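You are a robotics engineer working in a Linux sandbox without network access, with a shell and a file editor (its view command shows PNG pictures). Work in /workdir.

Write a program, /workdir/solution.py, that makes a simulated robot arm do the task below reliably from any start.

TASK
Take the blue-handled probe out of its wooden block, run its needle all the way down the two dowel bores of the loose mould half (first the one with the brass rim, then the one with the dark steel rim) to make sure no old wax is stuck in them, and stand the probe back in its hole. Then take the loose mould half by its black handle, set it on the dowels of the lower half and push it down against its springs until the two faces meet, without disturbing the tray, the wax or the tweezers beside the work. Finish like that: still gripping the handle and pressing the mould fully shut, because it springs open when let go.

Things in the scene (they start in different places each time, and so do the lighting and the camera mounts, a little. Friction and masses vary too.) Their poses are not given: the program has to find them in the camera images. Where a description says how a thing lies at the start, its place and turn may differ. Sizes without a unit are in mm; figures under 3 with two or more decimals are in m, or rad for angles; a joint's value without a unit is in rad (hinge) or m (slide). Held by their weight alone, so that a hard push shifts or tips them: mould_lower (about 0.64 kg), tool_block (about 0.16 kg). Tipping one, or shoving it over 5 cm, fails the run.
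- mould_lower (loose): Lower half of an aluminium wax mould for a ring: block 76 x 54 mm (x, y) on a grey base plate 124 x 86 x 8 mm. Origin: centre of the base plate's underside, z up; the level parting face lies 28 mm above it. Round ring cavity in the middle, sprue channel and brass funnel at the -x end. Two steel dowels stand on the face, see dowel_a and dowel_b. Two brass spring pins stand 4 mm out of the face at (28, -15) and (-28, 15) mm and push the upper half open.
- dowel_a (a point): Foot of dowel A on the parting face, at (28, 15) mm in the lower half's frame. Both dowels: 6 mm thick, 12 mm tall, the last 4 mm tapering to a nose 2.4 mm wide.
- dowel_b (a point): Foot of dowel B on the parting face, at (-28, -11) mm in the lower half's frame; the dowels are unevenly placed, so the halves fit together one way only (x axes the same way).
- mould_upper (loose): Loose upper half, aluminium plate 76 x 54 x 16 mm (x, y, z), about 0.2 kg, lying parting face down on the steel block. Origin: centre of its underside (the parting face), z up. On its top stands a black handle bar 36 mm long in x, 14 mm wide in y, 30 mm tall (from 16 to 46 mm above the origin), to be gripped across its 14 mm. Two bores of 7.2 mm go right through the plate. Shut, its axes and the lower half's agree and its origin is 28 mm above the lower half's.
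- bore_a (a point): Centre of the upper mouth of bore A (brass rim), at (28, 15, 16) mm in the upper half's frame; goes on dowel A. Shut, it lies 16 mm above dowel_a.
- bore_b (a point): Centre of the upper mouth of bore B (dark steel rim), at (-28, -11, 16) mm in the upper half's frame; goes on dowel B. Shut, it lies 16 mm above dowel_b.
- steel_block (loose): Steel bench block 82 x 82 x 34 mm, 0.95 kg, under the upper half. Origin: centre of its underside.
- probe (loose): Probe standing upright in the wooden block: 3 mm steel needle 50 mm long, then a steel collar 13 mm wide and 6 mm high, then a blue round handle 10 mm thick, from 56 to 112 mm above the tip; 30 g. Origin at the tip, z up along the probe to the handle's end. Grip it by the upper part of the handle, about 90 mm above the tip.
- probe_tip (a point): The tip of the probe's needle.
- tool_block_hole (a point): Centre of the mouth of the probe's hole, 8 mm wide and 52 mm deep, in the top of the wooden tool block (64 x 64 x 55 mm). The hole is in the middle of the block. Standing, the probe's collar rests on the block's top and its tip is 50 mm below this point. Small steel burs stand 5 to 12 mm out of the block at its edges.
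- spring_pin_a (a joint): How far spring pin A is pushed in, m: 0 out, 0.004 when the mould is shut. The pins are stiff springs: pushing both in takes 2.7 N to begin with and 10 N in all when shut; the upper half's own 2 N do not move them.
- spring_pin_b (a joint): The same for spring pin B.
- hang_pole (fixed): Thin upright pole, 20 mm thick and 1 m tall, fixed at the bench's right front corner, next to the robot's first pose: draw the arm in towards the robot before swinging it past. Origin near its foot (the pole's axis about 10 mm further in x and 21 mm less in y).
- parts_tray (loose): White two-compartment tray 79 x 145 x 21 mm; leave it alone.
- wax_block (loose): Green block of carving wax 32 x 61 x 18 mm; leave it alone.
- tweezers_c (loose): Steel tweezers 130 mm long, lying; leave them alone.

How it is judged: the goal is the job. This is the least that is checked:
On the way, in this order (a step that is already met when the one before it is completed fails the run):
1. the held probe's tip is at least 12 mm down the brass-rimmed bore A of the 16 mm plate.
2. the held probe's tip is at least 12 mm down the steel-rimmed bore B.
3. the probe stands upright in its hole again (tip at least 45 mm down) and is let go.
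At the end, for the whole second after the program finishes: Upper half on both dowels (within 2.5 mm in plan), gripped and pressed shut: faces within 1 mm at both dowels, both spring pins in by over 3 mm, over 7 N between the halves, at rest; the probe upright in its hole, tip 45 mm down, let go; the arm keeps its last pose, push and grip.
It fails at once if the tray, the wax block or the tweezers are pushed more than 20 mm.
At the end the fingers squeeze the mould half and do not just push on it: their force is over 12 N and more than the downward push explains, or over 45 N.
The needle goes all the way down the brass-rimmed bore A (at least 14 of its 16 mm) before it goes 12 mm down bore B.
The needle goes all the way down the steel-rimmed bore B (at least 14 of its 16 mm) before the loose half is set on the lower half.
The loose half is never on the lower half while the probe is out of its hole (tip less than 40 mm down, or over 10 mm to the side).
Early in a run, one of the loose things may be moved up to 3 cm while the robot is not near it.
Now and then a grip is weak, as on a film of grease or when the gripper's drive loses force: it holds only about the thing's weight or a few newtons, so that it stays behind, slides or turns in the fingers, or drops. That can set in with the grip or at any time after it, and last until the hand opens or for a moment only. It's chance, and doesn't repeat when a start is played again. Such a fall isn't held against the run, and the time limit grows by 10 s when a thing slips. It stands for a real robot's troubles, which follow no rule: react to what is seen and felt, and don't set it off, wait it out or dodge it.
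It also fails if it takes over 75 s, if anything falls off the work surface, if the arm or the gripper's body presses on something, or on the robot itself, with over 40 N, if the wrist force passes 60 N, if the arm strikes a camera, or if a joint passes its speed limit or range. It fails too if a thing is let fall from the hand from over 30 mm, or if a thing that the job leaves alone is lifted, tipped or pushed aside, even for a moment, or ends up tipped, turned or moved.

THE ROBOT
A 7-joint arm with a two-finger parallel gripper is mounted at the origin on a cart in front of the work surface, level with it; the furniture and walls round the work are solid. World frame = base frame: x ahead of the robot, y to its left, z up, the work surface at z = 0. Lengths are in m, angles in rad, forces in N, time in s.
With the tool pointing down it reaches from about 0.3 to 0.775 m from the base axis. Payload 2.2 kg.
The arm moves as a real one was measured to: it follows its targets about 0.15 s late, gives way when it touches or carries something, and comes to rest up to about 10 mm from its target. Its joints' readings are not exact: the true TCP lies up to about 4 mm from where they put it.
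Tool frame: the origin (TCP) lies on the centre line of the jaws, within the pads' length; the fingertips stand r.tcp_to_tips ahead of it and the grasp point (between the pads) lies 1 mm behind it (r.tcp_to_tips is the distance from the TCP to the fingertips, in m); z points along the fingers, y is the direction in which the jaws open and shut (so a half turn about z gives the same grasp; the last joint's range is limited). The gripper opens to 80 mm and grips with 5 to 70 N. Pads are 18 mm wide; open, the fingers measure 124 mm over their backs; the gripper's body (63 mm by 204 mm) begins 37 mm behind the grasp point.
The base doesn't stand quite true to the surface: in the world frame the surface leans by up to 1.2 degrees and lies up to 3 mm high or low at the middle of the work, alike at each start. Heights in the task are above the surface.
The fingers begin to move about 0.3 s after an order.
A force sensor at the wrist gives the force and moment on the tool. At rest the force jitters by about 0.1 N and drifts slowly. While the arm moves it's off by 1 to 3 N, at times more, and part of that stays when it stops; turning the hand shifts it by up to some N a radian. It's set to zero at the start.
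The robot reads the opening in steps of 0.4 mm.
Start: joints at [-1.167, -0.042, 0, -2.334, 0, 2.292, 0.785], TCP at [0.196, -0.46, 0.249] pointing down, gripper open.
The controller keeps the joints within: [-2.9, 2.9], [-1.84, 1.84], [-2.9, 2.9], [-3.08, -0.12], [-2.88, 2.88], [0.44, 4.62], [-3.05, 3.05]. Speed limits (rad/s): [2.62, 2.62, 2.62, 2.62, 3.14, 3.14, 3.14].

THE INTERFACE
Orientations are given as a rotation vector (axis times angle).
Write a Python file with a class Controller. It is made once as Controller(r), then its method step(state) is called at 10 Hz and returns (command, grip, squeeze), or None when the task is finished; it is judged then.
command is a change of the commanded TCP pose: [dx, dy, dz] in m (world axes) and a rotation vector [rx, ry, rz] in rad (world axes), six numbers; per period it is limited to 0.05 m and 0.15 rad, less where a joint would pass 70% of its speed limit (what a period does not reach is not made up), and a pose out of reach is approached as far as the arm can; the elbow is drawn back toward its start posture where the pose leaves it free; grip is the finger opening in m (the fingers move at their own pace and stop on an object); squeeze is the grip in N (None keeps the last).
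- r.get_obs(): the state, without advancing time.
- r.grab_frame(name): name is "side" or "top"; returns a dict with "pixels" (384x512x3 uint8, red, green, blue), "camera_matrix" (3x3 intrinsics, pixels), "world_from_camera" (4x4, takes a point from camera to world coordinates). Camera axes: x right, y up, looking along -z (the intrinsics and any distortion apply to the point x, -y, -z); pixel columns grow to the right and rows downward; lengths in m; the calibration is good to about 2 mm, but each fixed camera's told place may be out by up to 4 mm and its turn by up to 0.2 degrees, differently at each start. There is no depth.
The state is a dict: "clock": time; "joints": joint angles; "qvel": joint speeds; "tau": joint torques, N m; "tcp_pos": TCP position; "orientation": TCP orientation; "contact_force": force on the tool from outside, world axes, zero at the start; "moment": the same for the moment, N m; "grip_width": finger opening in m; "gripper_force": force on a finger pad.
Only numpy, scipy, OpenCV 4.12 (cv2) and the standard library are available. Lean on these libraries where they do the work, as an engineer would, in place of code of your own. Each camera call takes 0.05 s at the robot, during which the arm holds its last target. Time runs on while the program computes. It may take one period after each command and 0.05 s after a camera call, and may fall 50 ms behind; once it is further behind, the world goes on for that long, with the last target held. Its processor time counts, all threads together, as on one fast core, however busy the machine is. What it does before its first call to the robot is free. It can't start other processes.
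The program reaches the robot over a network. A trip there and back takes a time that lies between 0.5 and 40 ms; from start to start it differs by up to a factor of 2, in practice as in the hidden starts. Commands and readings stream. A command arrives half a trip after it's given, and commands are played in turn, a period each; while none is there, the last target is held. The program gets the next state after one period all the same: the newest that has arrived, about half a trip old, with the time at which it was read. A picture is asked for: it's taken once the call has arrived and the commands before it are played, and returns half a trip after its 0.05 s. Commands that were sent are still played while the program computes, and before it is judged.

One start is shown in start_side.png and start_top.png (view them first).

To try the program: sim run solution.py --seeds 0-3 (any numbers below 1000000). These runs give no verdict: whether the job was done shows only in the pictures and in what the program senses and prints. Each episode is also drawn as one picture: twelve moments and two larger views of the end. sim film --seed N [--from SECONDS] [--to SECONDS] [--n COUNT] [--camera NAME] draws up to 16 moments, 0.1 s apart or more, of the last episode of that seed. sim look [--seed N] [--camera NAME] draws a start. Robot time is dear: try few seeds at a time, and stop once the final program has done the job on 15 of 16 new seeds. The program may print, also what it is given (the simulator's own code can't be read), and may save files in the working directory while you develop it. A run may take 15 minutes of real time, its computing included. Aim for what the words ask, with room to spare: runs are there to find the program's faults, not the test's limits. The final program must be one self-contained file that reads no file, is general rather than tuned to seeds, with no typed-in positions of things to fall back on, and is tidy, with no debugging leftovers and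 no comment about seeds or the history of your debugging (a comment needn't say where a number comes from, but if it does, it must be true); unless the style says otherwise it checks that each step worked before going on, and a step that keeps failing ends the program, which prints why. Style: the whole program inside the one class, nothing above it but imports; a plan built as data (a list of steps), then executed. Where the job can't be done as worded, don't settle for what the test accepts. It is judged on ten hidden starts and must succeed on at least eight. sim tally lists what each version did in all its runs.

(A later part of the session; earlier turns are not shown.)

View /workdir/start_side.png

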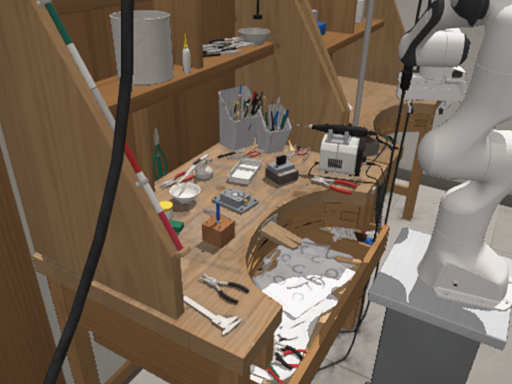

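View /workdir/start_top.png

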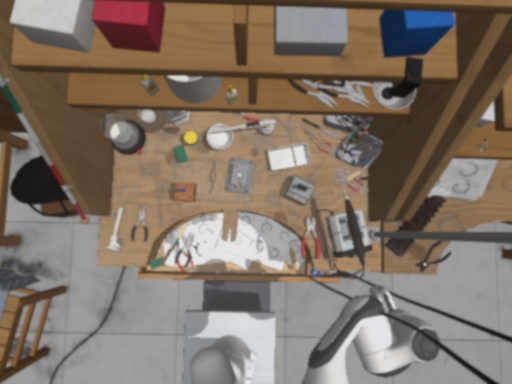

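```bash
cd /workdir; cat > dev/exp1.py <<'E'
import numpy as np, pickle
from scipy.spatial.transform import Rotation as Rot
class Controller:
    def __init__(s,r):
        s.r=r;s.st=r.get_obs();s.p=s.st['tcp_pos'].copy();s.R=Rot.from_rotvec(s.st['orientation']);s.g=.08;s.sq=40;s.log=[];s.fr=[];s.tag='';s.gen=s.run()
    def down(s,yaw):return Rot.from_euler('z',yaw)*Rot.from_euler('x',np.pi)
    def go(s,p,R=None,T=1.):
        R=s.R if R is None else R
        p0,R0=s.p.copy(),s.R;n=int(T*10);w=(R*R0.inv()).as_rotvec()
        for i in range(1,n+1):
            u=i/n;u=u*u*(3-2*u);yield p0+u*(np.array(p)-p0),Rot.from_rotvec(w*u)*R0
    def wait(s,n):
        for i in range(n):yield s.p,s.R
    def snap(s):s.fr.append((s.tag,{c:s.r.grab_frame(c) for c in('side','top')},s.r.get_obs()))
    def run(s):
        s.snap();s.tag='swing'
        yield from s.go([.3,-.25,.27],s.down(-.2),1.3)
        yield from s.go([.52,-.08,.16],s.down(1.57),1.8)
        yield from s.wait(15);s.snap();s.g=0;s.tag='steps'
        for ax in range(3):
            for d in(.002,.002,-.002,-.002):
                yield s.p+np.eye(3)[ax]*d,s.R
                yield from s.wait(5)
        s.snap();s.tag='ramp'
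        for ax in range(2):
          for d in(1,-1):
            for i in range(12):yield s.p+np.eye(3)[ax]*.001*d,s.R
        s.tag='down'
        yield from s.go([.55,-.08,.035],None,1.5);yield from s.wait(6);s.snap()
        f0=s.st['contact_force'][2];s.tag='touch'
        for i in range(60):
            if s.st['contact_force'][2]-f0>12:break
            yield s.p-[0,0,.0012],s.R
        yield from s.wait(6);s.snap();s.tag='up';s.g=.05
        yield from s.go([.55,-.05,.2],None,1.2)
        s.tag='probe'
        yield from s.go([.549,.204,.17],None,1.5);yield from s.wait(5);s.snap()
        tgt=np.array([.549,.204,.095])
        yield from s.go(tgt,None,1.)
        for i in range(12):yield s.p+.3*(tgt-s.st['tcp_pos'])*(i>2),s.R
        s.snap();s.g=0;s.tag='close';yield from s.wait(14);s.snap();s.tag='lift'
        yield from s.go(s.p+[0,0,.08],None,1.2)
        yield from s.go([.57,.05,.19],None,1.2);yield from s.wait(5);s.snap()
        for y in(.8,.0):
            yield from s.go(s.p,s.down(y),1.);yield from s.wait(5);s.snap()
        pickle.dump((s.log,s.fr),open('/workdir/data/exp1.pkl','wb'))
    def step(s,st):
        s.st=st
        try:p,R=next(s.gen)
        except StopIteration:return None
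        c=np.r_[p-s.p,(R*s.R.inv()).as_rotvec()];s.p,s.R=np.array(p),R
        s.log.append((s.tag,st,s.p.copy(),R.as_rotvec()));return c,s.g,s.sq
E
sim run dev/exp1.py --seeds 6; cat > dev/p1.py <<'E'
import pickle,numpy as np,cv2
from v import proj
from scipy.spatial.transform import Rotation as Rot
np.set_printoptions(precision=1,suppress=True,linewidth=200,floatmode='fixed')
log,fr=pickle.load(open('data/exp1.pkl','rb'))
for t,s,p,R in log:print(t,'%.2f'%s['clock'],p*1e3,(s['tcp_pos']-p)*1e3,(Rot.from_rotvec(s['orientation'])*Rot.from_rotvec(R).inv()).as_rotvec()*1e3,s['contact_force'],'%.1f %.0f'%(s['grip_width']*1e3,s['gripper_force']))
t=[]
for tag,f,s in fr[1:]:
    r=[]
    for c in('side','top'):
        u=proj(f[c],s['tcp_pos'])[0].astype(int);r.append(cv2.resize(f[c]['pixels'][u[1]-40:u[1]+50,u[0]-40:u[0]+40,::-1],None,fx=4,fy=4,interpolation=cv2.INTER_CUBIC))
    t.append(np.vstack(r))
t+=[t[0]*0]*(10-len(t))
cv2.imwrite('pics/e1.png',np.vstack([np.hstack(t[:5]),np.hstack(t[5:10])]))
E
python3 dev/p1.py
```

View /workdir/pics/e1.png

```text
seed 6: ran (38.98 s)
  peaks (forces smoothed over 0.04 s; joint_speed as a share of its limit): {'wrist_N': 15.25, 'joint_speed': 0.36}
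seed 6 drawn, picture: /workdir/pics/film_16_6.png
1 run
swing 0.00 [ 197.7 -455.2  248.7] [-1.8 -3.5 -0.4] [  0.0   0.0 -16.3] [0.0 0.0 0.0] 80.5 0
swing 0.26 [ 202.6 -445.4  249.7] [ -6.6 -13.3  -1.4] [  0.1   0.1 -61.6] [-0.1  0.0 -0.1] 80.5 0
swing 0.36 [ 210.0 -430.5  251.2] [-14.0 -28.1  -3.0] [   0.4    0.4 -130.5] [-0.2 -0.1  0.1] 80.5 0
swing 0.46 [ 219.5 -411.6  253.2] [-21.3 -44.9  -6.0] [   2.6    1.9 -208.0] [-0.5 -1.2 -0.1] 80.5 0
swing 0.56 [ 230.3 -389.8  255.5] [-25.4 -59.5 -10.3] [   7.1    5.5 -272.0] [-0.0 -0.5 -0.5] 80.1 0
swing 0.66 [ 242.0 -366.4  257.9] [-26.8 -69.7 -13.2] [   9.5    9.3 -318.7] [ 0.4 -0.7 -2.1] 80.1 0
swing 0.76 [ 254.0 -342.3  260.4] [-26.9 -75.5 -13.8] [   7.7   11.9 -348.0] [-2.2 -1.3  3.2] 80.1 0
swing 0.86 [ 265.7 -318.9  262.8] [-26.6 -77.2 -13.1] [   2.5   14.1 -359.9] [ 0.5 -0.2  1.1] 80.1 0
swing 0.96 [ 276.5 -297.1  265.1] [-25.5 -74.7 -12.0] [  -1.6   15.7 -355.5] [-1.3  1.7 -1.4] 80.1 0
swing 1.06 [ 285.9 -278.2  267.1] [-23.1 -68.6 -10.8] [  -4.2   15.6 -334.5] [-0.7 -0.3 -1.6] 80.1 0
swing 1.16 [ 293.4 -263.3  268.6] [-19.4 -59.3  -9.5] [  -6.5   14.8 -296.7] [1.5 0.8 0.8] 80.1 0
swing 1.26 [ 298.2 -253.5  269.6] [-14.2 -47.1  -8.0] [  -8.9   13.4 -241.9] [ 1.1 -1.0  1.4] 80.1 0
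swing 1.36 [ 300.0 -250.0  270.0] [ -7.6 -31.8  -6.2] [ -11.2   11.8 -170.0] [0.3 0.3 0.1] 80.1 0
swing 1.46 [ 302.0 -248.5  269.0] [ -3.4 -18.8  -3.4] [ -13.5   10.0 -114.9] [0.2 1.5 0.7] 80.1 0
swing 1.56 [ 307.5 -244.2  266.2] [ -5.4 -14.1   0.6] [ -15.9    8.1 -111.3] [-0.7 -0.4  1.4] 80.1 0
swing 1.66 [ 316.3 -237.4  261.9] [-12.9 -17.0   5.3] [ -17.6    7.0 -153.7] [-1.9  0.0  0.4] 80.1 0
swing 1.76 [ 327.8 -228.5  256.1] [-23.4 -23.6  10.4] [ -17.2    7.5 -220.1] [-1.3 -0.5  0.2] 80.1 0
swing 1.86 [ 341.5 -217.9  249.3] [-34.1 -29.1  16.3] [ -16.4    8.6 -288.2] [-2.4 -0.8 -0.1] 80.1 0
swing 1.96 [ 357.0 -205.9  241.5] [-43.4 -32.0  22.1] [ -14.1   11.8 -348.6] [-2.4 -0.8 -0.5] 80.1 0
swing 2.06 [ 373.9 -192.9  233.0] [-50.7 -33.7  26.2] [ -12.2   13.7 -398.8] [-2.5 -0.5  0.1] 80.1 0
swing 2.16 [ 391.7 -179.1  224.1] [-56.1 -35.3  28.0] [ -11.9   11.2 -438.3] [-1.6  0.4  0.6] 80.1 0
swing 2.26 [ 410.0 -165.0  215.0] [-59.6 -36.5  29.0] [ -11.2    8.1 -466.5] [-2.6 -0.5 -0.3] 80.1 0
swing 2.36 [ 428.3 -150.9  205.9] [-61.1 -37.1  29.9] [  -9.1    4.9 -483.4] [-3.3  0.4  0.3] 80.1 0
swing 2.46 [ 446.1 -137.1  197.0] [-61.0 -36.8  30.5] [  -5.2    2.5 -489.2] [-2.0 -1.2  0.9] 80.1 0
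swing 2.56 [ 463.0 -124.1  188.5] [-59.7 -35.3  30.2] [   0.3    1.0 -483.6] [-1.0 -1.5  1.2] 80.1 0
swing 2.66 [ 478.5 -112.1  180.7] [-57.0 -32.8  29.1] [   6.7    0.5 -466.5] [-1.5 -0.5  2.6] 80.1 0
swing 2.76 [ 492.2 -101.5  173.9] [-53.2 -29.8  27.2] [   9.9    1.1 -436.1] [-1.6 -1.2 -1.4] 80.1 0
swing 2.86 [503.7 -92.6 168.1] [-48.0 -26.0  24.4] [  11.0    2.2 -393.0] [-2.6 -1.4  0.2] 80.1 0
swing 2.96 [512.5 -85.8 163.8] [-41.4 -21.4  20.8] [  11.5    3.7 -337.7] [-2.8 -2.8 -1.1] 80.1 0
swing 3.06 [518.0 -81.5 161.0] [-33.3 -15.8  16.4] [  12.0    5.3 -270.3] [-1.4 -1.0  0.7] 80.1 0
swing 3.16 [520.0 -80.0 160.0] [-23.8  -9.3  11.2] [  12.5    7.0 -190.8] [-1.2  0.8  0.7] 80.1 0
swing 3.26 [520.0 -80.0 160.0] [-14.9  -3.4   6.3] [  13.1    8.8 -116.3] [-1.6 -1.7  0.8] 80.1 0
swing 3.36 [520.0 -80.0 160.0] [-8.8  0.1  3.0] [ 14.0  10.0 -66.1] [-0.5 -0.9  0.6] 80.1 0
swing 3.46 [520.0 -80.0 160.0] [-5.7  1.6  1.4] [ 15.1  10.3 -39.7] [-1.3 -1.7  0.1] 80.1 0
swing 3.56 [520.0 -80.0 160.0] [-4.9  1.5  1.2] [ 15.4   9.8 -28.8] [-1.8 -2.4 -0.4] 80.1 0
swing 3.66 [520.0 -80.0 160.0] [-4.8  0.9  1.4] [ 14.6   9.4 -24.2] [-1.9 -2.4  0.2] 80.1 0
swing 3.76 [520.0 -80.0 160.0] [-4.8  0.6  1.3] [ 13.6   9.7 -21.9] [-1.7 -2.2  0.1] 80.1 0
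swing 3.86 [520.0 -80.0 160.0] [-4.8  0.7  1.2] [ 12.5  10.0 -20.4] [-1.6 -2.1 -0.2] 80.1 0
swing 3.96 [520.0 -80.0 160.0] [-4.8  0.7  1.1] [ 11.4  10.2 -19.4] [-1.2 -2.1 -0.2] 80.1 0
swing 4.06 [520.0 -80.0 160.0] [-4.8  0.6  1.1] [ 10.3  10.5 -18.7] [-1.8 -2.0  0.3] 80.1 0
swing 4.16 [520.0 -80.0 160.0] [-4.7  0.4  1.0] [  9.2  10.6 -18.1] [-1.5 -1.9 -0.0] 80.1 0
swing 4.26 [520.0 -80.0 160.0] [-4.7  0.2  1.0] [  8.2  10.9 -17.5] [-1.8 -2.2  0.0] 80.1 0
swing 4.36 [520.0 -80.0 160.0] [-4.7  0.1  0.9] [  7.2  11.0 -17.0] [-1.6 -1.7  0.3] 80.1 0
swing 4.46 [520.0 -80.0 160.0] [-4.7  0.0  0.9] [  6.2  11.2 -16.5] [-1.6 -2.1 -0.1] 80.1 0
swing 4.56 [520.0 -80.0 160.0] [-4.7 -0.1  0.9] [  5.3  11.4 -15.9] [-1.8 -2.2 -0.0] 80.1 0
swing 4.66 [520.0 -80.0 160.0] [-4.7 -0.2  0.8] [  4.4  11.6 -15.5] [-2.0 -2.0 -0.1] 80.1 0
steps 4.76 [522.0 -80.0 160.0] [-6.7 -0.3  0.8] [  3.6  11.7 -15.0] [-1.5 -2.1  0.1] 80.1 0
steps 5.04 [522.0 -80.0 160.0] [-6.7 -0.4  0.7] [  1.8  12.0 -14.0] [-1.8 -1.9 -0.2] 80.1 0
steps 5.14 [522.0 -80.0 160.0] [-6.4 -0.5  1.0] [  1.5  11.5 -13.9] [-1.8 -2.1 -0.4] 80.1 0
steps 5.24 [522.0 -80.0 160.0] [-5.5 -0.6  1.7] [  0.7   9.8 -13.7] [-1.9 -2.5 -0.0] 80.1 0
steps 5.34 [522.0 -80.0 160.0] [-5.1 -0.6  1.9] [ -0.1   9.1 -13.4] [-1.7 -2.1 -0.2] 77.1 0
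steps 5.44 [522.0 -80.0 160.0] [-5.1 -0.7  1.9] [ -0.8   9.3 -13.1] [-1.6 -1.8  0.2] 68.4 0
steps 5.54 [524.0 -80.0 160.0] [-7.2 -0.8  1.8] [ -1.4   9.5 -12.8] [-1.7 -2.1  0.3] 58.6 0
steps 5.64 [524.0 -80.0 160.0] [-7.2 -0.9  1.8] [ -2.1   9.7 -12.4] [-1.9 -1.9  0.1] 48.4 0
steps 5.74 [524.0 -80.0 160.0] [-7.0 -0.9  2.0] [ -2.8   9.4 -12.1] [-2.0 -2.1  0.3] 38.6 0
steps 5.84 [524.0 -80.0 160.0] [-6.1 -0.9  2.5] [ -3.6   7.9 -11.7] [-1.9 -2.2  0.2] 28.4 0
steps 5.94 [524.0 -80.0 160.0] [-5.6 -0.9  2.6] [ -4.2   7.4 -11.4] [-1.8 -2.0  0.2] 18.5 0
steps 6.04 [524.0 -80.0 160.0] [-5.6 -1.0  2.4] [ -4.7   7.8 -11.2] [-1.6 -2.2 -0.2] 8.7 0
steps 6.14 [522.0 -80.0 160.0] [-3.6 -1.1  2.2] [ -5.2   8.2 -11.0] [-1.6 -2.0 -0.1] 1.1 0
steps 6.24 [522.0 -80.0 160.0] [-3.6 -1.2  2.2] [ -5.7   8.2 -10.7] [-1.6 -1.6  0.2] 0.4 0
steps 6.34 [522.0 -80.0 160.0] [-3.6 -1.3  2.2] [ -6.2   8.3 -10.4] [-1.8 -1.8  0.3] 0.4 0
steps 6.44 [522.0 -80.0 160.0] [-3.7 -1.6  2.2] [ -6.7   8.4 -10.0] [-1.7 -1.8  0.1] 0.4 0
steps 6.54 [522.0 -80.0 160.0] [-3.7 -1.7  2.2] [-7.2  8.6 -9.8] [-1.9 -2.1 -0.1] 0.4 0
steps 6.64 [522.0 -80.0 160.0] [-3.7 -1.8  2.1] [-7.6  8.7 -9.5] [-1.8 -2.2  0.1] 0.4 0
steps 6.74 [520.0 -80.0 160.0] [-1.7 -1.8  2.1] [-8.0  8.8 -9.2] [-1.6 -2.1  0.1] 0.4 0
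steps 6.84 [520.0 -80.0 160.0] [-1.7 -1.8  2.1] [-8.1  8.8 -9.1] [-1.7 -2.1 -0.1] 0.4 0
steps 6.94 [520.0 -80.0 160.0] [-1.7 -1.8  2.1] [-8.1  8.9 -9.1] [-1.5 -1.9  0.1] 0.4 0
steps 7.04 [520.0 -80.0 160.0] [-1.8 -2.0  2.1] [-8.0  8.9 -9.1] [-1.7 -2.2 -0.0] 0.4 0
steps 7.14 [520.0 -80.0 160.0] [-1.8 -2.1  2.1] [-8.0  9.0 -9.1] [-1.6 -2.1 -0.0] 0.4 0
steps 7.24 [520.0 -80.0 160.0] [-1.8 -2.1  2.0] [-7.9  9.0 -9.1] [-1.9 -2.0 -0.1] 0.4 0
steps 7.34 [520.0 -78.0 160.0] [-1.8 -4.0  2.0] [-7.9  9.0 -9.1] [-1.6 -2.2  0.0] 0.4 0
steps 7.44 [520.0 -78.0 160.0] [-1.8 -4.0  2.0] [-7.9  9.0 -9.0] [-1.6 -2.2  0.3] 0.4 0
steps 7.54 [520.0 -78.0 160.0] [-1.8 -3.7  2.0] [-7.8  9.1 -8.8] [-1.4 -2.5 -0.0] 0.4 0
steps 7.64 [520.0 -78.0 160.0] [-1.6 -2.4  1.9] [-7.3  9.2 -7.1] [-1.3 -2.1 -0.6] 0.4 0
steps 7.74 [520.0 -78.0 160.0] [-1.6 -1.7  1.9] [-7.2  9.3 -6.1] [-1.4 -1.9  0.2] 0.4 0
steps 7.84 [520.0 -78.0 160.0] [-1.6 -1.8  1.9] [-7.4  9.3 -6.5] [-1.7 -1.9  0.2] 0.4 0
steps 7.94 [520.0 -76.0 160.0] [-1.7 -4.1  1.9] [-7.5  9.4 -7.3] [-1.6 -2.2  0.4] 0.4 0
steps 8.04 [520.0 -76.0 160.0] [-1.7 -4.2  1.8] [-7.6  9.4 -7.7] [-1.5 -2.2  0.4] 0.4 0
steps 8.14 [520.0 -76.0 160.0] [-1.6 -3.8  1.8] [-7.4  9.5 -7.3] [-1.9 -2.5  0.4] 0.4 0
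steps 8.24 [520.0 -76.0 160.0] [-1.5 -2.4  1.8] [-7.0  9.6 -5.5] [-1.4 -1.8 -0.1] 0.4 0
steps 8.34 [520.0 -76.0 160.0] [-1.5 -1.7  1.7] [-6.8  9.7 -4.5] [-1.9 -2.0  0.1] 0.4 0
steps 8.44 [520.0 -76.0 160.0] [-1.5 -1.8  1.7] [-7.0  9.8 -4.9] [-1.5 -1.8  0.2] 0.4 0
steps 8.54 [520.0 -78.0 160.0] [-1.6 -0.2  1.7] [-7.2  9.8 -5.6] [-1.4 -2.2  0.2] 0.4 0
steps 8.64 [520.0 -78.0 160.0] [-1.6 -0.3  1.7] [-7.2  9.8 -5.9] [-1.7 -2.1  0.3] 0.4 0
steps 8.74 [520.0 -78.0 160.0] [-1.6 -0.5  1.7] [-7.3  9.9 -6.5] [-1.6 -1.5  0.3] 0.4 0
steps 8.84 [520.0 -78.0 160.0] [-1.8 -1.7  1.7] [-7.7  9.9 -8.1] [-1.5 -2.3  0.3] 0.4 0
steps 8.94 [520.0 -78.0 160.0] [-1.9 -2.4  1.6] [-7.7 10.0 -9.0] [-1.5 -2.5 -0.1] 0.4 0
steps 9.04 [520.0 -78.0 160.0] [-1.9 -2.3  1.7] [-7.6  9.9 -9.0] [-1.2 -2.2  0.2] 0.4 0
steps 9.14 [520.0 -80.0 160.0] [-1.9 -0.0  1.6] [-7.6 10.0 -8.7] [-1.6 -2.1  0.5] 0.4 0
steps 9.24 [520.0 -80.0 160.0] [-1.8  0.1  1.6] [-7.6 10.0 -8.7] [-1.7 -1.9 -0.1] 0.4 0
steps 9.34 [520.0 -80.0 160.0] [-1.9 -0.3  1.6] [-7.7 10.0 -8.8] [-1.2 -2.0 -0.5] 0.4 0
steps 9.44 [520.0 -80.0 160.0] [-2.1 -1.6  1.6] [-7.8 10.1 -9.2] [-1.3 -2.1 -0.1] 0.4 0
steps 9.54 [520.0 -80.0 160.0] [-2.2 -2.4  1.6] [-7.8 10.1 -9.4] [-1.6 -2.2 -0.1] 0.4 0
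steps 9.64 [520.0 -80.0 160.0] [-2.2 -2.2  1.6] [-7.6 10.1 -9.2] [-1.7 -2.2  0.1] 0.4 0
steps 9.74 [520.0 -80.0 162.0] [-2.2 -1.9 -0.4] [-7.5 10.1 -8.9] [-1.6 -2.1  0.4] 0.4 0
steps 9.84 [520.0 -80.0 162.0] [-2.2 -1.9 -0.4] [-7.5 10.1 -8.8] [-1.5 -2.1  0.0] 0.4 0
steps 9.94 [520.0 -80.0 162.0] [-2.2 -1.9 -0.4] [-7.6 10.1 -8.9] [-1.6 -2.1  0.0] 0.4 0
steps 10.04 [520.0 -80.0 162.0] [-2.2 -2.0 -0.4] [-7.5 10.1 -9.0] [-1.6 -1.9 -0.1] 0.4 0
steps 10.14 [520.0 -80.0 162.0] [-2.2 -2.0 -0.4] [-7.5 10.1 -9.0] [-1.5 -2.1 -0.2] 0.4 0
steps 10.24 [520.0 -80.0 162.0] [-2.2 -2.0 -0.4] [-7.5 10.1 -9.1] [-1.6 -2.2  0.1] 0.4 0
steps 10.34 [520.0 -80.0 164.0] [-2.2 -2.0 -2.4] [-7.5 10.1 -9.1] [-1.7 -2.2  0.3] 0.4 0
steps 10.44 [520.0 -80.0 164.0] [-2.2 -2.0 -2.4] [-7.5 10.1 -9.0] [-1.5 -2.3  0.0] 0.4 0
steps 10.54 [520.0 -80.0 164.0] [-2.2 -2.0 -2.4] [-7.5 10.1 -9.1] [-1.6 -2.0  0.2] 0.4 0
steps 10.64 [520.0 -80.0 164.0] [-2.1 -2.0 -2.4] [-7.5 10.0 -9.1] [-1.9 -2.5  0.0] 0.4 0
steps 10.74 [520.0 -80.0 164.0] [-2.0 -2.0 -2.3] [-7.5  9.8 -9.1] [-1.6 -2.1 -0.1] 0.4 0
steps 10.84 [520.0 -80.0 164.0] [-2.0 -2.0 -2.3] [-7.5  9.8 -9.0] [-1.6 -2.1  0.1] 0.4 0
steps 10.94 [520.0 -80.0 162.0] [-2.0 -2.0 -0.3] [-7.5  9.8 -9.1] [-1.7 -2.1  0.4] 0.4 0
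steps 11.04 [520.0 -80.0 162.0] [-2.1 -2.0 -0.3] [-7.5  9.9 -9.1] [-1.6 -2.1  0.6] 0.4 0
steps 11.14 [520.0 -80.0 162.0] [-2.0 -2.0 -0.3] [-7.5  9.9 -9.1] [-1.7 -2.2  0.2] 0.4 0
steps 11.24 [520.0 -80.0 162.0] [-2.0 -2.0 -0.3] [-7.5  9.9 -9.1] [-1.8 -2.1 -0.0] 0.4 0
steps 11.34 [520.0 -80.0 162.0] [-2.0 -2.0 -0.3] [-7.5  9.8 -9.1] [-1.7 -2.0  0.4] 0.4 0
steps 11.44 [520.0 -80.0 162.0] [-2.0 -2.0 -0.3] [-7.6  9.9 -9.1] [-1.8 -2.2  0.1] 0.4 0
steps 11.54 [520.0 -80.0 160.0] [-2.0 -2.0  1.7] [-7.5  9.9 -9.1] [-1.8 -2.2  0.2] 0.4 0
steps 11.64 [520.0 -80.0 160.0] [-2.0 -2.0  1.7] [-7.5  9.9 -9.0] [-1.7 -2.1  0.2] 0.4 0
steps 11.74 [520.0 -80.0 160.0] [-2.0 -2.0  1.7] [-7.6  9.9 -9.0] [-1.6 -2.1  0.2] 0.4 0
steps 11.84 [520.0 -80.0 160.0] [-2.0 -2.0  1.7] [-7.6  9.9 -9.0] [-1.6 -2.1  0.1] 0.4 0
steps 11.94 [520.0 -80.0 160.0] [-2.0 -2.0  1.7] [-7.6  9.9 -9.0] [-1.8 -2.1  0.3] 0.4 0
steps 12.04 [520.0 -80.0 160.0] [-2.0 -2.0  1.7] [-7.6  9.9 -9.0] [-1.7 -2.1  0.3] 0.4 0
ramp 12.14 [521.0 -80.0 160.0] [-3.0 -2.0  1.7] [-7.6  9.9 -9.0] [-1.7 -2.3  0.0] 0.4 0
ramp 12.43 [522.0 -80.0 160.0] [-4.0 -2.0  1.7] [-7.6  9.9 -9.0] [-1.7 -2.0  0.2] 0.4 0
ramp 12.53 [523.0 -80.0 160.0] [-5.0 -1.9  1.7] [-7.6  9.9 -9.0] [-1.7 -1.9  0.1] 0.4 0
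ramp 12.62 [524.0 -80.0 160.0] [-6.0 -1.8  1.7] [-7.5  9.9 -8.8] [-1.4 -2.2  0.1] 0.4 0
ramp 12.72 [525.0 -80.0 160.0] [-7.0 -1.7  1.7] [-7.5  9.9 -8.6] [-1.9 -2.1  0.1] 0.4 0
ramp 12.82 [526.0 -80.0 160.0] [-7.9 -1.5  1.7] [-7.5  9.8 -8.3] [-1.7 -2.0  0.2] 0.4 0
ramp 12.93 [527.0 -80.0 160.0] [-8.5 -1.4  2.1] [-7.6  8.9 -8.1] [-2.1 -2.2  0.1] 0.4 0
ramp 13.03 [528.0 -80.0 160.0] [-8.6 -1.4  2.6] [-7.8  7.5 -8.0] [-1.5 -2.3 -0.3] 0.4 0
ramp 13.12 [529.0 -80.0 160.0] [-8.7 -1.4  2.7] [-7.8  6.4 -7.8] [-1.4 -1.9  0.1] 0.4 0
ramp 13.22 [530.0 -80.0 160.0] [-8.6 -1.4  2.6] [-7.9  5.8 -7.6] [-1.5 -2.5 -0.3] 0.4 0
ramp 13.32 [531.0 -80.0 160.0] [-8.5 -1.4  2.5] [-7.9  5.2 -7.4] [-1.6 -2.6 -0.3] 0.4 0
ramp 13.43 [532.0 -80.0 160.0] [-8.4 -1.5  2.4] [-7.9  4.5 -7.2] [-1.8 -2.3 -0.2] 0.4 0
ramp 13.53 [531.0 -80.0 160.0] [-6.3 -1.5  2.3] [-7.9  3.6 -7.0] [-1.8 -1.9 -0.4] 0.4 0
ramp 13.62 [530.0 -80.0 160.0] [-4.2 -1.5  2.3] [-8.0  2.8 -6.8] [-1.7 -2.1 -0.1] 0.4 0
ramp 13.72 [529.0 -80.0 160.0] [-2.4 -1.5  2.2] [-8.0  2.4 -6.7] [-1.3 -2.2  0.2] 0.4 0
ramp 13.82 [528.0 -80.0 160.0] [-1.5 -1.6  1.9] [-7.9  2.8 -6.9] [-1.4 -2.3  0.0] 0.4 0
ramp 13.93 [527.0 -80.0 160.0] [-0.5 -1.8  1.9] [-8.0  2.8 -7.2] [-1.9 -2.5 -0.2] 0.4 0
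ramp 14.03 [526.0 -80.0 160.0] [ 0.5 -2.0  1.9] [-8.1  2.9 -7.5] [-1.6 -2.2 -0.3] 0.4 0
ramp 14.12 [525.0 -80.0 160.0] [ 1.4 -2.1  1.9] [-8.1  2.9 -7.8] [-1.5 -2.1  0.2] 0.4 0
ramp 14.22 [524.0 -80.0 160.0] [ 2.1 -2.2  1.6] [-8.0  3.7 -8.0] [-1.6 -2.4  0.0] 0.4 0
ramp 14.32 [523.0 -80.0 160.0] [ 2.3 -2.2  1.0] [-7.9  5.1 -8.3] [-1.8 -1.6  0.2] 0.4 0
ramp 14.43 [522.0 -80.0 160.0] [ 2.6 -2.2  0.4] [-7.7  6.7 -8.5] [-2.1 -2.0  0.3] 0.4 0
ramp 14.53 [521.0 -80.0 160.0] [ 2.9 -2.3 -0.1] [-7.5  8.1 -8.7] [-1.7 -1.9  0.5] 0.4 0
ramp 14.62 [520.0 -80.0 160.0] [ 3.2 -2.3 -0.7] [-7.3  9.5 -8.9] [-1.8 -2.0 -0.2] 0.4 0
ramp 14.72 [520.0 -79.0 160.0] [ 2.6 -3.4 -1.2] [-7.2 10.9 -9.0] [-1.5 -2.1  0.5] 0.4 0
ramp 14.82 [520.0 -78.0 160.0] [ 1.9 -4.4 -1.8] [-6.9 12.4 -9.0] [-1.9 -2.3  0.1] 0.4 0
ramp 14.93 [520.0 -77.0 160.0] [ 1.4 -5.3 -2.2] [-6.7 13.5 -8.9] [-1.7 -2.3  0.1] 0.4 0
ramp 15.03 [520.0 -76.0 160.0] [ 1.3 -5.6 -2.4] [-6.6 13.9 -7.8] [-2.0 -2.3  0.6] 0.4 0
ramp 15.12 [520.0 -75.0 160.0] [ 1.4 -5.5 -2.4] [-6.3 13.9 -6.1] [-1.2 -1.6  0.2] 0.4 0
ramp 15.22 [520.0 -74.0 160.0] [ 1.5 -5.4 -2.4] [-6.1 14.0 -4.4] [-1.2 -1.7  0.2] 0.4 0
ramp 15.32 [520.0 -73.0 160.0] [ 1.5 -5.5 -2.5] [-5.9 14.2 -2.9] [-1.8 -2.2  0.1] 0.4 0
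ramp 15.43 [520.0 -72.0 160.0] [ 1.6 -5.6 -2.6] [-5.7 14.4 -1.5] [-1.4 -1.9  0.1] 0.4 0
ramp 15.53 [520.0 -71.0 160.0] [ 1.6 -5.7 -2.7] [-5.5 14.6 -0.1] [-1.5 -2.3  0.2] 0.4 0
ramp 15.62 [520.0 -70.0 160.0] [ 1.6 -5.8 -2.8] [-5.3 14.7  1.4] [-1.7 -2.2  0.3] 0.4 0
ramp 15.72 [520.0 -69.0 160.0] [ 1.7 -5.9 -2.8] [-5.1 14.9  2.9] [-1.4 -1.9  0.1] 0.4 0
ramp 15.82 [520.0 -68.0 160.0] [ 1.7 -5.9 -2.9] [-4.9 15.1  4.4] [-1.5 -2.3 -0.1] 0.4 0
ramp 15.93 [520.0 -69.0 160.0] [ 1.8 -4.0 -3.0] [-4.7 15.2  5.9] [-1.6 -2.3 -0.3] 0.4 0
ramp 16.02 [520.0 -70.0 160.0] [ 1.8 -2.1 -3.1] [-4.5 15.4  7.4] [-1.5 -2.2  0.4] 0.4 0
ramp 16.12 [520.0 -71.0 160.0] [ 1.8 -0.4 -3.1] [-4.4 15.5  8.4] [-1.7 -2.1  0.3] 0.4 0
ramp 16.23 [520.0 -72.0 160.0] [ 1.8  0.4 -3.1] [-4.4 15.5  8.1] [-1.9 -2.3  0.1] 0.4 0
ramp 16.32 [520.0 -73.0 160.0] [ 1.7  0.7 -3.1] [-4.6 15.5  6.9] [-1.5 -2.4 -0.3] 0.4 0
ramp 16.43 [520.0 -74.0 160.0] [ 1.6  0.8 -3.1] [-5.0 15.6  5.1] [-1.1 -2.1 -0.1] 0.4 0
ramp 16.52 [520.0 -75.0 160.0] [ 1.4  0.8 -3.1] [-5.3 15.7  3.3] [-1.3 -2.2  0.5] 0.4 0
ramp 16.62 [520.0 -76.0 160.0] [ 1.3  0.9 -3.1] [-5.6 15.7  1.8] [-1.4 -2.5 -0.2] 0.4 0
ramp 16.73 [520.0 -77.0 160.0] [ 1.2  1.1 -3.1] [-5.9 15.8  0.3] [-1.6 -2.3  0.1] 0.4 0
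< truncated lines 168-197 >
... 0.4 0
touch 20.01 [550.0 -80.0  26.6] [-6.7 -2.2  7.6] [-2.3 19.6 -4.8] [-1.6 -2.1  0.6] 0.4 0
touch 20.11 [550.0 -80.0  25.4] [-6.9 -2.2  7.5] [-2.2 19.5 -4.8] [-1.7 -1.8  0.1] 0.4 0
touch 20.21 [550.0 -80.0  24.2] [-6.8 -2.2  7.6] [-2.2 19.4 -4.8] [-1.6 -2.1  0.7] 0.4 0
touch 20.31 [550.0 -80.0  23.0] [-6.8 -2.2  7.7] [-2.1 19.4 -4.8] [-1.8 -2.1  0.1] 0.4 0
touch 20.41 [550.0 -80.0  21.8] [-6.8 -2.2  7.7] [-2.1 19.4 -4.8] [-1.4 -2.1 -0.0] 0.4 0
touch 20.51 [550.0 -80.0  20.6] [-6.8 -2.2  7.7] [-2.0 19.5 -4.8] [-1.9 -1.7  0.3] 0.4 0
touch 20.61 [550.0 -80.0  19.4] [-6.8 -2.1  7.7] [-2.0 19.5 -4.8] [-2.3 -2.2  0.4] 0.4 0
touch 20.71 [550.0 -80.0  18.2] [-6.8 -2.1  7.7] [-1.9 19.5 -4.8] [-1.8 -2.1  0.4] 0.4 0
touch 20.81 [550.0 -80.0  17.0] [-6.8 -2.1  7.7] [-1.9 19.5 -4.7] [-1.8 -2.1  0.4] 0.4 0
touch 20.91 [550.0 -80.0  15.8] [-6.8 -2.1  7.7] [-1.8 19.6 -4.7] [-2.0 -2.1  0.3] 0.4 0
touch 21.01 [550.0 -80.0  14.6] [-6.8 -2.1  7.8] [-1.8 19.6 -4.7] [-2.0 -2.5  0.3] 0.4 0
touch 21.11 [550.0 -80.0  13.4] [-6.8 -2.1  7.8] [-1.7 19.6 -4.7] [-1.5 -2.5  0.3] 0.4 0
touch 21.21 [550.0 -80.0  12.2] [-6.8 -2.1  7.8] [-1.7 19.6 -4.7] [-1.7 -2.0 -0.2] 0.4 0
touch 21.31 [550.0 -80.0  11.0] [-6.8 -2.1  7.8] [-1.6 19.7 -4.7] [-1.2 -1.9  0.2] 0.4 0
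touch 21.41 [550.0 -80.0   9.8] [-6.8 -2.1  7.8] [-1.6 19.7 -4.7] [-1.5 -2.3  0.2] 0.4 0
touch 21.51 [550.0 -80.0   8.6] [-6.8 -2.0  7.8] [-1.5 19.7 -4.7] [-1.3 -1.9  0.2] 0.4 0
touch 21.61 [550.0 -80.0   7.4] [-6.8 -2.0  7.8] [-1.5 19.7 -4.7] [-1.4 -2.4  0.3] 0.4 0
touch 21.71 [550.0 -80.0   6.2] [-6.8 -2.0  7.8] [-1.4 19.8 -4.7] [-1.6 -1.7  0.3] 0.4 0
touch 21.81 [550.0 -80.0   5.0] [-6.7 -2.0  7.9] [-1.4 19.8 -4.7] [-1.5 -1.9  0.4] 0.4 0
touch 21.91 [550.0 -80.0   3.8] [-6.7 -2.0  7.9] [-1.3 19.8 -4.7] [-1.6 -1.7  0.6] 0.4 0
touch 22.01 [550.0 -80.0   2.6] [-6.7 -2.0  7.9] [-1.3 19.8 -4.6] [-1.6 -1.8  0.2] 0.4 0
touch 22.11 [550.0 -80.0   1.4] [-6.7 -2.0  7.9] [-1.2 19.9 -4.7] [-1.9 -1.9 -0.3] 0.4 0
touch 22.21 [550.0 -80.0   0.2] [-6.7 -2.0  7.9] [-1.2 19.9 -4.6] [-1.5 -1.7  0.4] 0.4 0
touch 22.31 [550.0 -80.0  -1.0] [-6.7 -2.0  8.6] [-1.2 19.7 -4.7] [-5.7 -1.2  7.5] 0.4 4
touch 22.41 [550.0 -80.0  -2.2] [-6.6 -2.0  9.8] [-1.2 19.6 -4.7] [-5.4 -1.5  6.0] 0.4 3
touch 22.51 [550.0 -80.0  -3.4] [-6.7 -2.0 11.0] [-1.2 19.7 -4.7] [-5.6 -1.7  6.9] 0.4 3
touch 22.61 [550.0 -80.0  -4.6] [-6.7 -2.0 12.2] [-1.2 19.7 -4.7] [-5.6 -1.6  7.2] 0.4 4
touch 22.71 [550.0 -80.0  -5.8] [-6.7 -2.0 13.3] [-1.2 19.8 -4.6] [-5.8 -1.4  8.4] 0.4 4
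touch 22.81 [550.0 -80.0  -7.0] [-6.7 -2.0 14.5] [-1.2 19.9 -4.6] [-6.0 -1.5  9.2] 0.4 5
touch 22.91 [550.0 -80.0  -8.2] [-6.7 -2.0 15.7] [-1.2 19.9 -4.7] [-6.4 -1.5 10.4] 0.4 5
touch 23.01 [550.0 -80.0  -9.4] [-6.7 -2.0 16.8] [-1.2 19.9 -4.7] [-6.8 -1.3 11.5] 0.4 6
touch 23.11 [550.0 -80.0  -9.4] [-6.8 -2.0 16.8] [-1.1 20.0 -4.7] [-6.9 -1.5 13.1] 0.4 6
touch 23.21 [550.0 -80.0  -9.4] [-6.8 -2.0 16.8] [-1.1 20.1 -4.7] [-7.2 -1.3 14.3] 0.4 7
touch 23.31 [550.0 -80.0  -9.4] [-6.8 -2.0 16.8] [-1.1 20.1 -4.6] [-7.5 -1.4 14.1] 0.4 7
touch 23.41 [550.0 -80.0  -9.4] [-6.8 -2.0 16.8] [-1.1 20.1 -4.7] [-7.2 -1.4 14.5] 0.4 7
touch 23.51 [550.0 -80.0  -9.4] [-6.8 -2.0 16.8] [-1.1 20.1 -4.7] [-7.3 -1.5 14.4] 0.4 7
touch 23.61 [550.0 -80.0  -9.4] [-6.8 -2.0 16.8] [-1.1 20.1 -4.7] [-7.4 -1.3 14.6] 0.4 7
up 23.71 [550.0 -79.4  -5.3] [-6.8 -2.5 12.6] [-1.1 20.1 -4.6] [-7.4 -1.4 14.1] 0.4 7
up 23.99 [550.0 -77.8   6.1] [-6.8 -4.2  1.3] [-1.1 20.1 -4.6] [-7.6 -1.4 14.2] 0.4 7
up 24.09 [550.0 -75.3  23.3] [ -6.8  -6.6 -16.0] [-1.2 20.1 -4.6] [-7.4 -1.9 14.0] 0.4 7
up 24.19 [550.0 -72.2  44.9] [ -6.6  -9.7 -37.3] [-1.2 19.7 -4.5] [-7.1 -2.6  8.1] 0.4 4
up 24.29 [550.0 -68.7  69.4] [ -4.8 -12.7 -60.4] [-1.7 16.1 -3.2] [-1.7 -2.5 -0.9] 3.0 0
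up 24.39 [550.0 -65.0  95.3] [  1.7 -14.4 -77.4] [-4.2 -1.1  2.1] [-1.2 -1.8 -0.9] 12.1 0
up 24.49 [550.0 -61.3 121.2] [  9.2 -15.4 -84.0] [ -7.0 -17.4   8.9] [-1.4 -1.8 -1.3] 21.9 0
up 24.59 [550.0 -57.8 145.7] [ 13.6 -15.7 -81.6] [ -8.1 -22.6  14.2] [ 0.3 -1.9  0.9] 32.1 0
up 24.69 [550.0 -54.7 167.3] [ 14.5 -15.2 -73.4] [ -8.4 -22.9  16.6] [-1.8 -1.8 -0.2] 42.0 0
up 24.79 [550.0 -52.2 184.5] [ 13.1 -13.8 -62.0] [ -8.7 -21.7  17.5] [-4.1 -2.5  0.5] 48.8 0
up 24.89 [550.0 -50.6 195.9] [ 11.1 -11.6 -47.8] [ -9.0 -20.4  17.7] [-0.6 -1.8  0.7] 49.9 0
up 24.99 [550.0 -50.0 200.0] [  9.3  -9.0 -30.4] [ -9.3 -19.2  17.5] [-0.2 -2.9  0.3] 49.9 0
probe 25.09 [550.0 -46.8 199.6] [  7.4  -9.9 -13.7] [ -9.5 -18.2  17.1] [-0.1 -0.6  0.9] 49.9 0
probe 25.19 [550.0 -37.7 198.5] [  5.8 -17.5  -2.3] [ -9.6 -16.7  16.8] [-0.8 -1.3  1.9] 49.9 0
probe 25.29 [549.9 -23.6 196.9] [  4.8 -30.5   3.0] [ -9.3 -14.5  16.4] [-1.5 -2.0  1.2] 49.9 0
probe 25.39 [549.8  -5.4 194.7] [  3.9 -45.1   4.0] [ -8.3 -11.2  16.3] [-1.2 -3.5 -0.2] 49.9 0
probe 25.49 [549.7  15.9 192.2] [  2.8 -56.5   4.6] [-6.3 -7.0 17.3] [-1.4 -3.8  0.2] 49.9 0
probe 25.59 [549.6  39.4 189.4] [  2.3 -63.7   6.0] [-3.8 -3.8 19.1] [-2.2 -4.6 -0.8] 49.9 0
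probe 25.69 [549.5  64.3 186.5] [  1.6 -67.9   7.6] [-1.0 -0.8 20.6] [-1.5 -2.6 -0.1] 49.9 0
probe 25.79 [549.5  89.7 183.5] [  0.1 -70.2   9.4] [ 1.6  2.1 21.3] [-1.0 -1.5  1.0] 49.9 0
probe 25.89 [549.4 114.6 180.6] [ -1.9 -70.7  11.0] [ 4.2  5.1 21.3] [-1.7 -2.4  1.7] 49.9 0
probe 25.99 [549.3 138.1 177.8] [ -5.0 -69.2  11.1] [ 6.6 10.4 20.5] [-0.9 -3.3  1.9] 49.9 0
probe 26.09 [549.2 159.4 175.3] [ -7.7 -65.2  10.8] [ 9.1 13.9 19.2] [-2.0 -3.6 -0.2] 49.9 0
probe 26.19 [549.1 177.6 173.1] [ -8.8 -58.7  10.5] [12.3 14.4 17.4] [-1.2 -2.8  0.0] 49.9 0
probe 26.29 [549.0 191.7 171.5] [ -9.3 -49.8   9.6] [15.2 14.9 15.5] [-1.1 -1.5 -0.0] 49.9 0
probe 26.39 [549.0 200.8 170.4] [ -9.3 -38.7   8.2] [15.8 15.1 14.1] [-2.7 -1.2 -2.2] 49.9 0
probe 26.49 [549.0 204.0 170.0] [ -8.9 -25.0   6.1] [15.5 14.6 12.8] [-2.1 -1.4 -0.7] 49.9 0
probe 26.59 [549.0 204.0 170.0] [ -8.3 -12.1   4.0] [15.2 13.7 11.4] [-1.0 -1.9  0.1] 49.9 0
probe 26.69 [549.0 204.0 170.0] [-7.5 -4.0  2.5] [15.4 13.0 10.0] [-1.4 -0.9  0.5] 49.9 0
probe 26.79 [549.0 204.0 170.0] [-6.6 -1.0  1.7] [16.0 12.8  8.5] [-1.6 -1.2  0.6] 49.9 0
probe 26.89 [549.0 204.0 170.0] [-5.8 -1.6  1.7] [15.9 12.3  6.7] [-0.9 -2.0 -0.1] 49.9 0
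probe 26.99 [549.0 204.0 170.0] [-5.2 -2.8  1.8] [15.4 11.8  4.7] [-1.6 -2.2 -0.3] 49.9 0
probe 27.09 [549.0 204.0 167.9] [-5.0 -3.2  3.8] [14.7 11.5  4.2] [-1.4 -2.2 -0.0] 49.9 0
probe 27.38 [549.0 204.0 162.2] [-5.1 -2.8  9.4] [12.4 10.9  5.6] [-1.7 -2.1  0.0] 49.9 0
probe 27.48 [549.0 204.0 153.8] [-5.1 -2.9 17.7] [12.0 10.9  5.4] [-1.7 -2.0  0.3] 49.9 0
probe 27.57 [549.0 204.0 143.6] [-5.4 -3.2 26.5] [10.6 13.0  5.2] [-1.2 -1.7  0.6] 49.9 0
probe 27.68 [549.0 204.0 132.5] [-6.2 -3.6 32.8] [ 8.5 18.4  5.1] [-0.4 -2.0  0.4] 49.9 0
probe 27.77 [549.0 204.0 121.4] [-6.2 -3.5 35.5] [ 7.8 21.7  4.9] [-1.1 -2.9  0.9] 49.9 0
probe 27.88 [549.0 204.0 111.2] [-6.1 -3.3 34.6] [ 8.0 24.2  4.4] [-1.7 -2.7 -0.0] 49.9 0
probe 27.98 [549.0 204.0 102.8] [-5.9 -3.2 30.7] [ 8.4 25.9  3.9] [-1.4 -4.1  0.4] 49.9 0
probe 28.07 [549.0 204.0  97.1] [-5.9 -3.2 24.7] [ 8.9 26.7  3.3] [-0.9 -1.3 -0.0] 49.9 0
probe 28.18 [549.0 204.0  95.0] [-5.9 -3.1 16.6] [ 9.4 26.7  2.9] [-1.5 -1.4  0.5] 49.9 0
probe 28.27 [549.0 204.0  95.0] [-6.0 -3.1  8.5] [ 9.6 26.1  2.7] [-1.8 -2.0  0.2] 49.9 0
probe 28.38 [549.0 204.0  95.0] [-6.0 -3.1  3.2] [ 9.6 25.0  2.7] [-1.0 -2.4  0.0] 49.9 0
probe 28.48 [549.0 204.0  95.0] [-5.8 -3.1  1.2] [ 9.3 23.4  2.9] [-1.4 -2.2 -0.3] 49.9 0
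probe 28.57 [550.6 204.9  94.6] [-7.0 -3.9  1.8] [ 8.9 21.8  3.1] [-1.6 -2.0  0.2] 49.9 0
probe 28.68 [552.2 205.8  94.1] [-8.4 -4.8  2.4] [ 8.2 21.1  3.4] [-1.5 -2.2 -0.1] 49.9 0
probe 28.77 [553.7 206.7  93.6] [-9.6 -5.7  3.0] [ 7.5 20.3  3.7] [-1.6 -2.1 -0.5] 49.9 0
probe 28.88 [554.9 207.5  92.9] [-10.0  -6.0   4.4] [ 7.3 18.3  4.2] [-1.4 -2.3 -0.3] 49.9 0
probe 28.98 [555.8 208.0  92.1] [-9.7 -5.8  5.9] [ 7.3 15.9  5.0] [-1.8 -1.8 -0.1] 49.9 0
probe 29.07 [556.2 208.3  91.2] [-8.9 -5.4  6.5] [ 7.1 14.4  5.7] [-1.6 -1.6 -0.1] 49.9 0
probe 29.18 [556.4 208.4  90.7] [-7.8 -4.8  6.1] [ 6.6 13.9  6.3] [-1.2 -2.1 -0.2] 49.9 0
probe 29.27 [556.2 208.4  90.6] [-6.7 -4.3  5.0] [ 6.0 14.2  6.7] [-1.7 -2.4 -0.1] 49.9 0
probe 29.38 [555.9 208.3  90.7] [-5.8 -4.0  3.6] [ 5.2 14.6  6.9] [-1.8 -1.8 -0.2] 49.9 0
close 29.48 [555.9 208.3  90.7] [-5.4 -3.9  2.9] [ 4.4 14.8  7.1] [-1.5 -1.9  0.2] 49.9 0
close 29.75 [555.9 208.3  90.7] [-5.4 -3.9  2.7] [ 3.1 14.5  7.6] [-1.1 -1.9  0.1] 49.9 0
close 29.85 [555.9 208.3  90.7] [-5.3 -3.9  2.7] [ 2.9 14.4  7.6] [-1.4 -2.3  0.0] 49.9 0
close 29.95 [555.9 208.3  90.7] [-5.3 -4.0  2.7] [ 2.5 14.3  7.6] [-1.2 -1.8 -0.1] 49.9 0
close 30.05 [555.9 208.3  90.7] [-5.3 -4.1  2.7] [ 2.0 14.2  7.7] [-1.5 -1.9  0.1] 47.2 0
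close 30.15 [555.9 208.3  90.7] [-5.3 -4.1  2.7] [ 1.5 14.0  7.8] [-1.7 -1.8 -0.0] 38.2 0
close 30.25 [555.9 208.3  90.7] [-5.3 -4.2  2.7] [ 0.9 13.9  8.0] [-1.7 -1.9  0.1] 28.4 0
close 30.35 [555.9 208.3  90.7] [-5.3 -4.2  2.7] [ 0.4 13.7  8.2] [-1.6 -2.2  0.1] 18.5 0
close 30.45 [555.9 208.3  90.7] [-5.2 -4.2  2.7] [-0.0 13.5  8.3] [-1.7 -2.1  0.2] 9.1 40
close 30.55 [555.9 208.3  90.7] [-5.2 -4.3  2.7] [-0.5 13.3  8.4] [-1.6 -2.2  0.1] 9.1 40
close 30.65 [555.9 208.3  90.7] [-5.2 -4.3  2.6] [-0.9 13.2  8.6] [-1.8 -2.1  0.1] 9.1 40
close 30.75 [555.9 208.3  90.7] [-5.2 -4.3  2.7] [-1.3 13.0  8.8] [-1.9 -1.9 -0.1] 9.1 40
close 30.85 [555.9 208.3  90.7] [-5.2 -4.3  2.7] [-1.7 12.9  8.8] [-1.6 -1.8 -0.0] 9.1 40
close 30.95 [555.9 208.3  90.7] [-5.2 -4.4  2.7] [-2.1 12.7  8.9] [-1.7 -2.0 -0.1] 9.1 40
lift 31.05 [555.9 208.3  92.3] [-5.1 -4.4  1.1] [-2.5 12.6  9.0] [-1.6 -1.8  0.2] 9.1 40
lift 31.32 [555.9 208.3  96.7] [-5.1 -4.4 -3.3] [-3.2 12.3  9.3] [-1.7 -1.9  0.2] 9.1 40
lift 31.43 [555.9 208.3 103.2] [-5.0 -4.4 -9.8] [-3.3 12.0  9.2] [-1.8 -1.8 -0.3] 9.1 40
lift 31.52 [555.9 208.3 111.5] [ -4.2  -4.3 -17.4] [-2.9 10.4  9.1] [-2.7 -2.8 -0.4] 9.1 40
lift 31.62 [555.9 208.3 120.8] [ -2.1  -3.5 -25.0] [-1.5  5.9  9.1] [-3.0 -2.4 -0.5] 9.1 40
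lift 31.73 [555.9 208.3 130.7] [  0.6  -2.5 -31.5] [ 0.9 -1.1  9.2] [-2.3 -2.0 -1.1] 9.1 40
lift 31.82 [555.9 208.3 140.6] [  3.3  -1.7 -34.8] [  3.7 -10.8   9.1] [-2.6 -2.7 -0.7] 9.1 40
lift 31.93 [555.9 208.3 150.0] [  4.5  -1.5 -34.5] [  4.3 -15.5   9.2] [-2.5 -1.4 -1.1] 9.1 40
lift 32.02 [555.9 208.3 158.2] [  4.8  -1.4 -31.5] [  4.0 -17.2   9.0] [-1.9 -1.7 -0.2] 9.1 40
lift 32.12 [555.9 208.3 164.8] [  4.7  -1.4 -27.0] [  3.4 -17.8   8.6] [-1.2 -1.3 -0.1] 9.1 40
lift 32.23 [555.9 208.3 169.2] [  4.5  -1.5 -21.6] [  3.0 -18.6   8.1] [-1.7 -2.2  0.2] 9.1 40
lift 32.33 [555.9 208.3 170.7] [  4.2  -1.7 -15.0] [  2.6 -19.2   7.6] [-1.7 -3.2  1.0] 9.1 40
lift 32.42 [556.2 205.2 171.1] [ 3.5  1.2 -9.2] [  2.2 -19.0   7.2] [-1.9 -2.2  0.4] 9.1 40
lift 32.52 [556.9 196.6 172.2] [ 2.4  9.7 -6.4] [  1.7 -18.4   6.9] [-1.3 -1.8 -0.2] 9.1 40
lift 32.62 [558.1 183.6 173.7] [ 1.0 22.1 -6.5] [  0.9 -17.5   6.0] [-1.6 -1.3  0.2] 9.1 40
lift 32.73 [559.6 167.3 175.7] [ 0.4 35.2 -8.6] [ -1.4 -16.5   1.0] [-2.0 -1.0 -1.1] 9.1 40
lift 32.83 [561.2 148.8 178.0] [  1.1  45.7 -10.7] [ -6.3 -16.2  -5.9] [-1.1  0.6 -0.7] 9.1 40
lift 32.92 [562.9 129.2 180.4] [  2.4  52.1 -12.1] [-10.8 -15.8  -9.8] [-0.9  0.7 -1.1] 9.1 40
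lift 33.02 [564.7 109.6 182.8] [  3.4  53.8 -12.6] [-13.5 -14.9 -12.7] [-1.9 -0.1  0.1] 9.1 40
lift 33.12 [566.3  91.0 185.0] [  4.0  51.8 -12.2] [-14.9 -14.2 -14.9] [-1.8 -2.0 -0.0] 9.1 40
lift 33.23 [567.8  74.7 187.0] [  4.2  47.4 -11.3] [-15.5 -13.8 -16.1] [-2.9 -2.4  0.5] 9.1 40
lift 33.33 [569.0  61.7 188.6] [  4.2  40.4 -10.1] [-15.8 -13.5 -16.6] [-2.3 -2.4 -0.1] 9.1 40
lift 33.42 [569.7  53.1 189.6] [ 4.4 30.7 -8.7] [-15.8 -13.3 -16.6] [-2.4 -2.9 -0.9] 9.1 40
lift 33.52 [570.0  50.0 190.0] [ 5.0 18.1 -7.0] [-15.7 -13.2 -16.1] [-0.2 -1.9  0.1] 9.1 40
lift 33.62 [570.0  50.0 190.0] [ 5.7  6.0 -5.5] [-15.3 -13.0 -15.2] [-2.1 -2.7 -0.3] 9.1 40
lift 33.73 [570.0  50.0 190.0] [ 6.1 -1.2 -4.6] [-14.6 -12.8 -13.8] [-1.8 -2.7 -0.3] 9.1 40
lift 33.83 [570.0  50.0 190.0] [ 6.2 -3.3 -4.3] [-14.2 -12.5 -12.1] [-1.4 -2.5  0.1] 9.1 40
lift 33.92 [570.0  50.0 190.0] [ 6.0 -3.2 -4.4] [-14.2 -12.3 -11.3] [-1.5 -1.9 -0.1] 9.1 40
lift 34.02 [570.0  50.0 190.0] [ 5.9 -3.2 -4.5] [-14.2 -12.0 -11.1] [-1.3 -1.8 -0.1] 9.1 40
lift 34.12 [570.0  50.0 190.0] [ 5.9 -3.1 -4.5] [-14.3 -11.9  10.6] [-1.5 -2.0 -0.3] 9.1 40
lift 34.40 [570.0  50.0 190.0] [ 5.9 -2.6 -4.5] [-14.4 -11.4  69.9] [-1.3 -1.7 -0.3] 9.1 40
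lift 34.50 [570.0  50.0 190.0] [ 5.9 -2.6 -4.5] [-14.9 -10.8 156.1] [-1.5 -2.2 -0.1] 9.1 40
lift 34.60 [570.0  50.0 190.0] [ 5.9 -2.4 -4.5] [-13.5 -10.2 250.6] [-1.2 -2.2 -0.6] 9.1 40
lift 34.70 [570.0  50.0 190.0] [ 5.8 -2.2 -4.5] [-12.1  -9.9 321.7] [-0.9 -1.1 -0.1] 9.1 40
lift 34.80 [570.0  50.0 190.0] [ 5.8 -2.0 -4.5] [-11.1  -9.7 363.7] [-1.5 -2.1 -1.2] 9.1 40
lift 34.90 [570.0  50.0 190.0] [ 5.8 -2.0 -4.5] [-10.0  -9.8 375.3] [-1.1 -0.9 -0.2] 9.1 40
lift 35.00 [570.0  50.0 190.0] [ 5.8 -2.6 -4.5] [ -9.0  -9.9 355.9] [-1.9 -0.8  0.2] 9.1 40
lift 35.10 [570.0  50.0 190.0] [ 5.9 -3.2 -4.5] [ -8.5 -10.1 305.8] [-1.0 -1.2  0.4] 9.1 40
lift 35.20 [570.0  50.0 190.0] [ 5.8 -3.2 -4.5] [ -8.3 -10.4 225.2] [-1.8 -0.9 -0.0] 9.1 40
lift 35.30 [570.0  50.0 190.0] [ 5.7 -2.9 -4.5] [ -8.4 -10.8 138.5] [-1.5 -0.4 -0.3] 9.1 40
lift 35.40 [570.0  50.0 190.0] [ 5.7 -2.6 -4.5] [ -8.6 -11.0  76.2] [-1.4 -0.9 -0.8] 9.1 40
lift 35.50 [570.0  50.0 190.0] [ 5.7 -2.6 -4.5] [ -8.5 -11.2  42.1] [-1.7 -0.8 -0.4] 9.1 40
lift 35.60 [570.0  50.0 190.0] [ 5.7 -2.6 -4.5] [ -8.4 -11.2  27.6] [-1.5 -0.9 -0.3] 9.1 40
lift 35.70 [570.0  50.0 190.0] [ 5.7 -2.6 -4.5] [ -8.4 -11.2  21.6] [-2.0 -1.1 -0.3] 9.1 40
lift 35.80 [570.0  50.0 190.0] [ 5.7 -2.7 -4.5] [ -8.5 -11.1  41.3] [-2.1 -1.2 -0.4] 9.1 40
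lift 36.08 [570.0  50.0 190.0] [ 5.7 -2.6 -4.5] [ -8.8 -10.9 100.0] [-2.1 -1.1 -0.2] 9.1 40
lift 36.17 [570.0  50.0 190.0] [ 5.7 -2.6 -4.5] [ -9.3 -10.5 184.5] [-1.9 -0.9 -0.3] 9.1 40
lift 36.27 [570.0  50.0 190.0] [ 5.7 -2.6 -4.5] [ -9.8 -10.1 270.1] [-1.8 -1.1  0.2] 9.1 40
lift 36.38 [570.0  50.0 190.0] [ 5.7 -2.6 -4.5] [-10.1  -9.8 337.5] [-2.1 -0.5 -0.4] 9.1 40
lift 36.48 [570.0  50.0 190.0] [ 5.6 -2.7 -4.6] [-10.3  -9.6 378.6] [-2.2 -0.8 -1.0] 9.1 40
lift 36.58 [570.0  50.0 190.0] [ 5.6 -2.9 -4.6] [-10.5  -9.4 389.7] [-2.7 -0.3 -0.0] 9.1 40
lift 36.67 [570.0  50.0 190.0] [ 5.6 -3.2 -4.6] [-10.7  -9.5 369.5] [-2.3 -1.7 -0.1] 9.1 40
lift 36.77 [570.0  50.0 190.0] [ 5.5 -3.2 -4.6] [-11.0  -9.7 317.6] [-2.0 -0.9 -0.1] 9.1 40
lift 36.88 [570.0  50.0 190.0] [ 5.5 -3.0 -4.5] [-11.2 -10.1 233.9] [-1.7  0.1 -1.1] 9.1 40
lift 36.98 [570.0  50.0 190.0] [ 5.4 -2.9 -4.5] [-11.3 -10.6 143.6] [-2.3 -0.2 -0.1] 9.1 40
lift 37.08 [570.0  50.0 190.0] [ 5.4 -2.8 -4.5] [-11.5 -10.9  78.7] [-2.6 -0.9  1.0] 9.1 40
lift 37.17 [570.0  50.0 190.0] [ 5.3 -2.8 -4.5] [-11.3 -11.1  43.1] [-1.7 -0.0 -0.1] 9.1 40
lift 37.27 [570.0  50.0 190.0] [ 5.3 -2.9 -4.5] [-11.2 -11.2  28.0] [-1.8 -0.3 -0.5] 9.1 40
lift 37.38 [570.0  50.0 190.0] [ 5.3 -2.9 -4.5] [-11.2 -11.2  21.7] [-1.4 -0.3 -0.9] 9.1 40
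```

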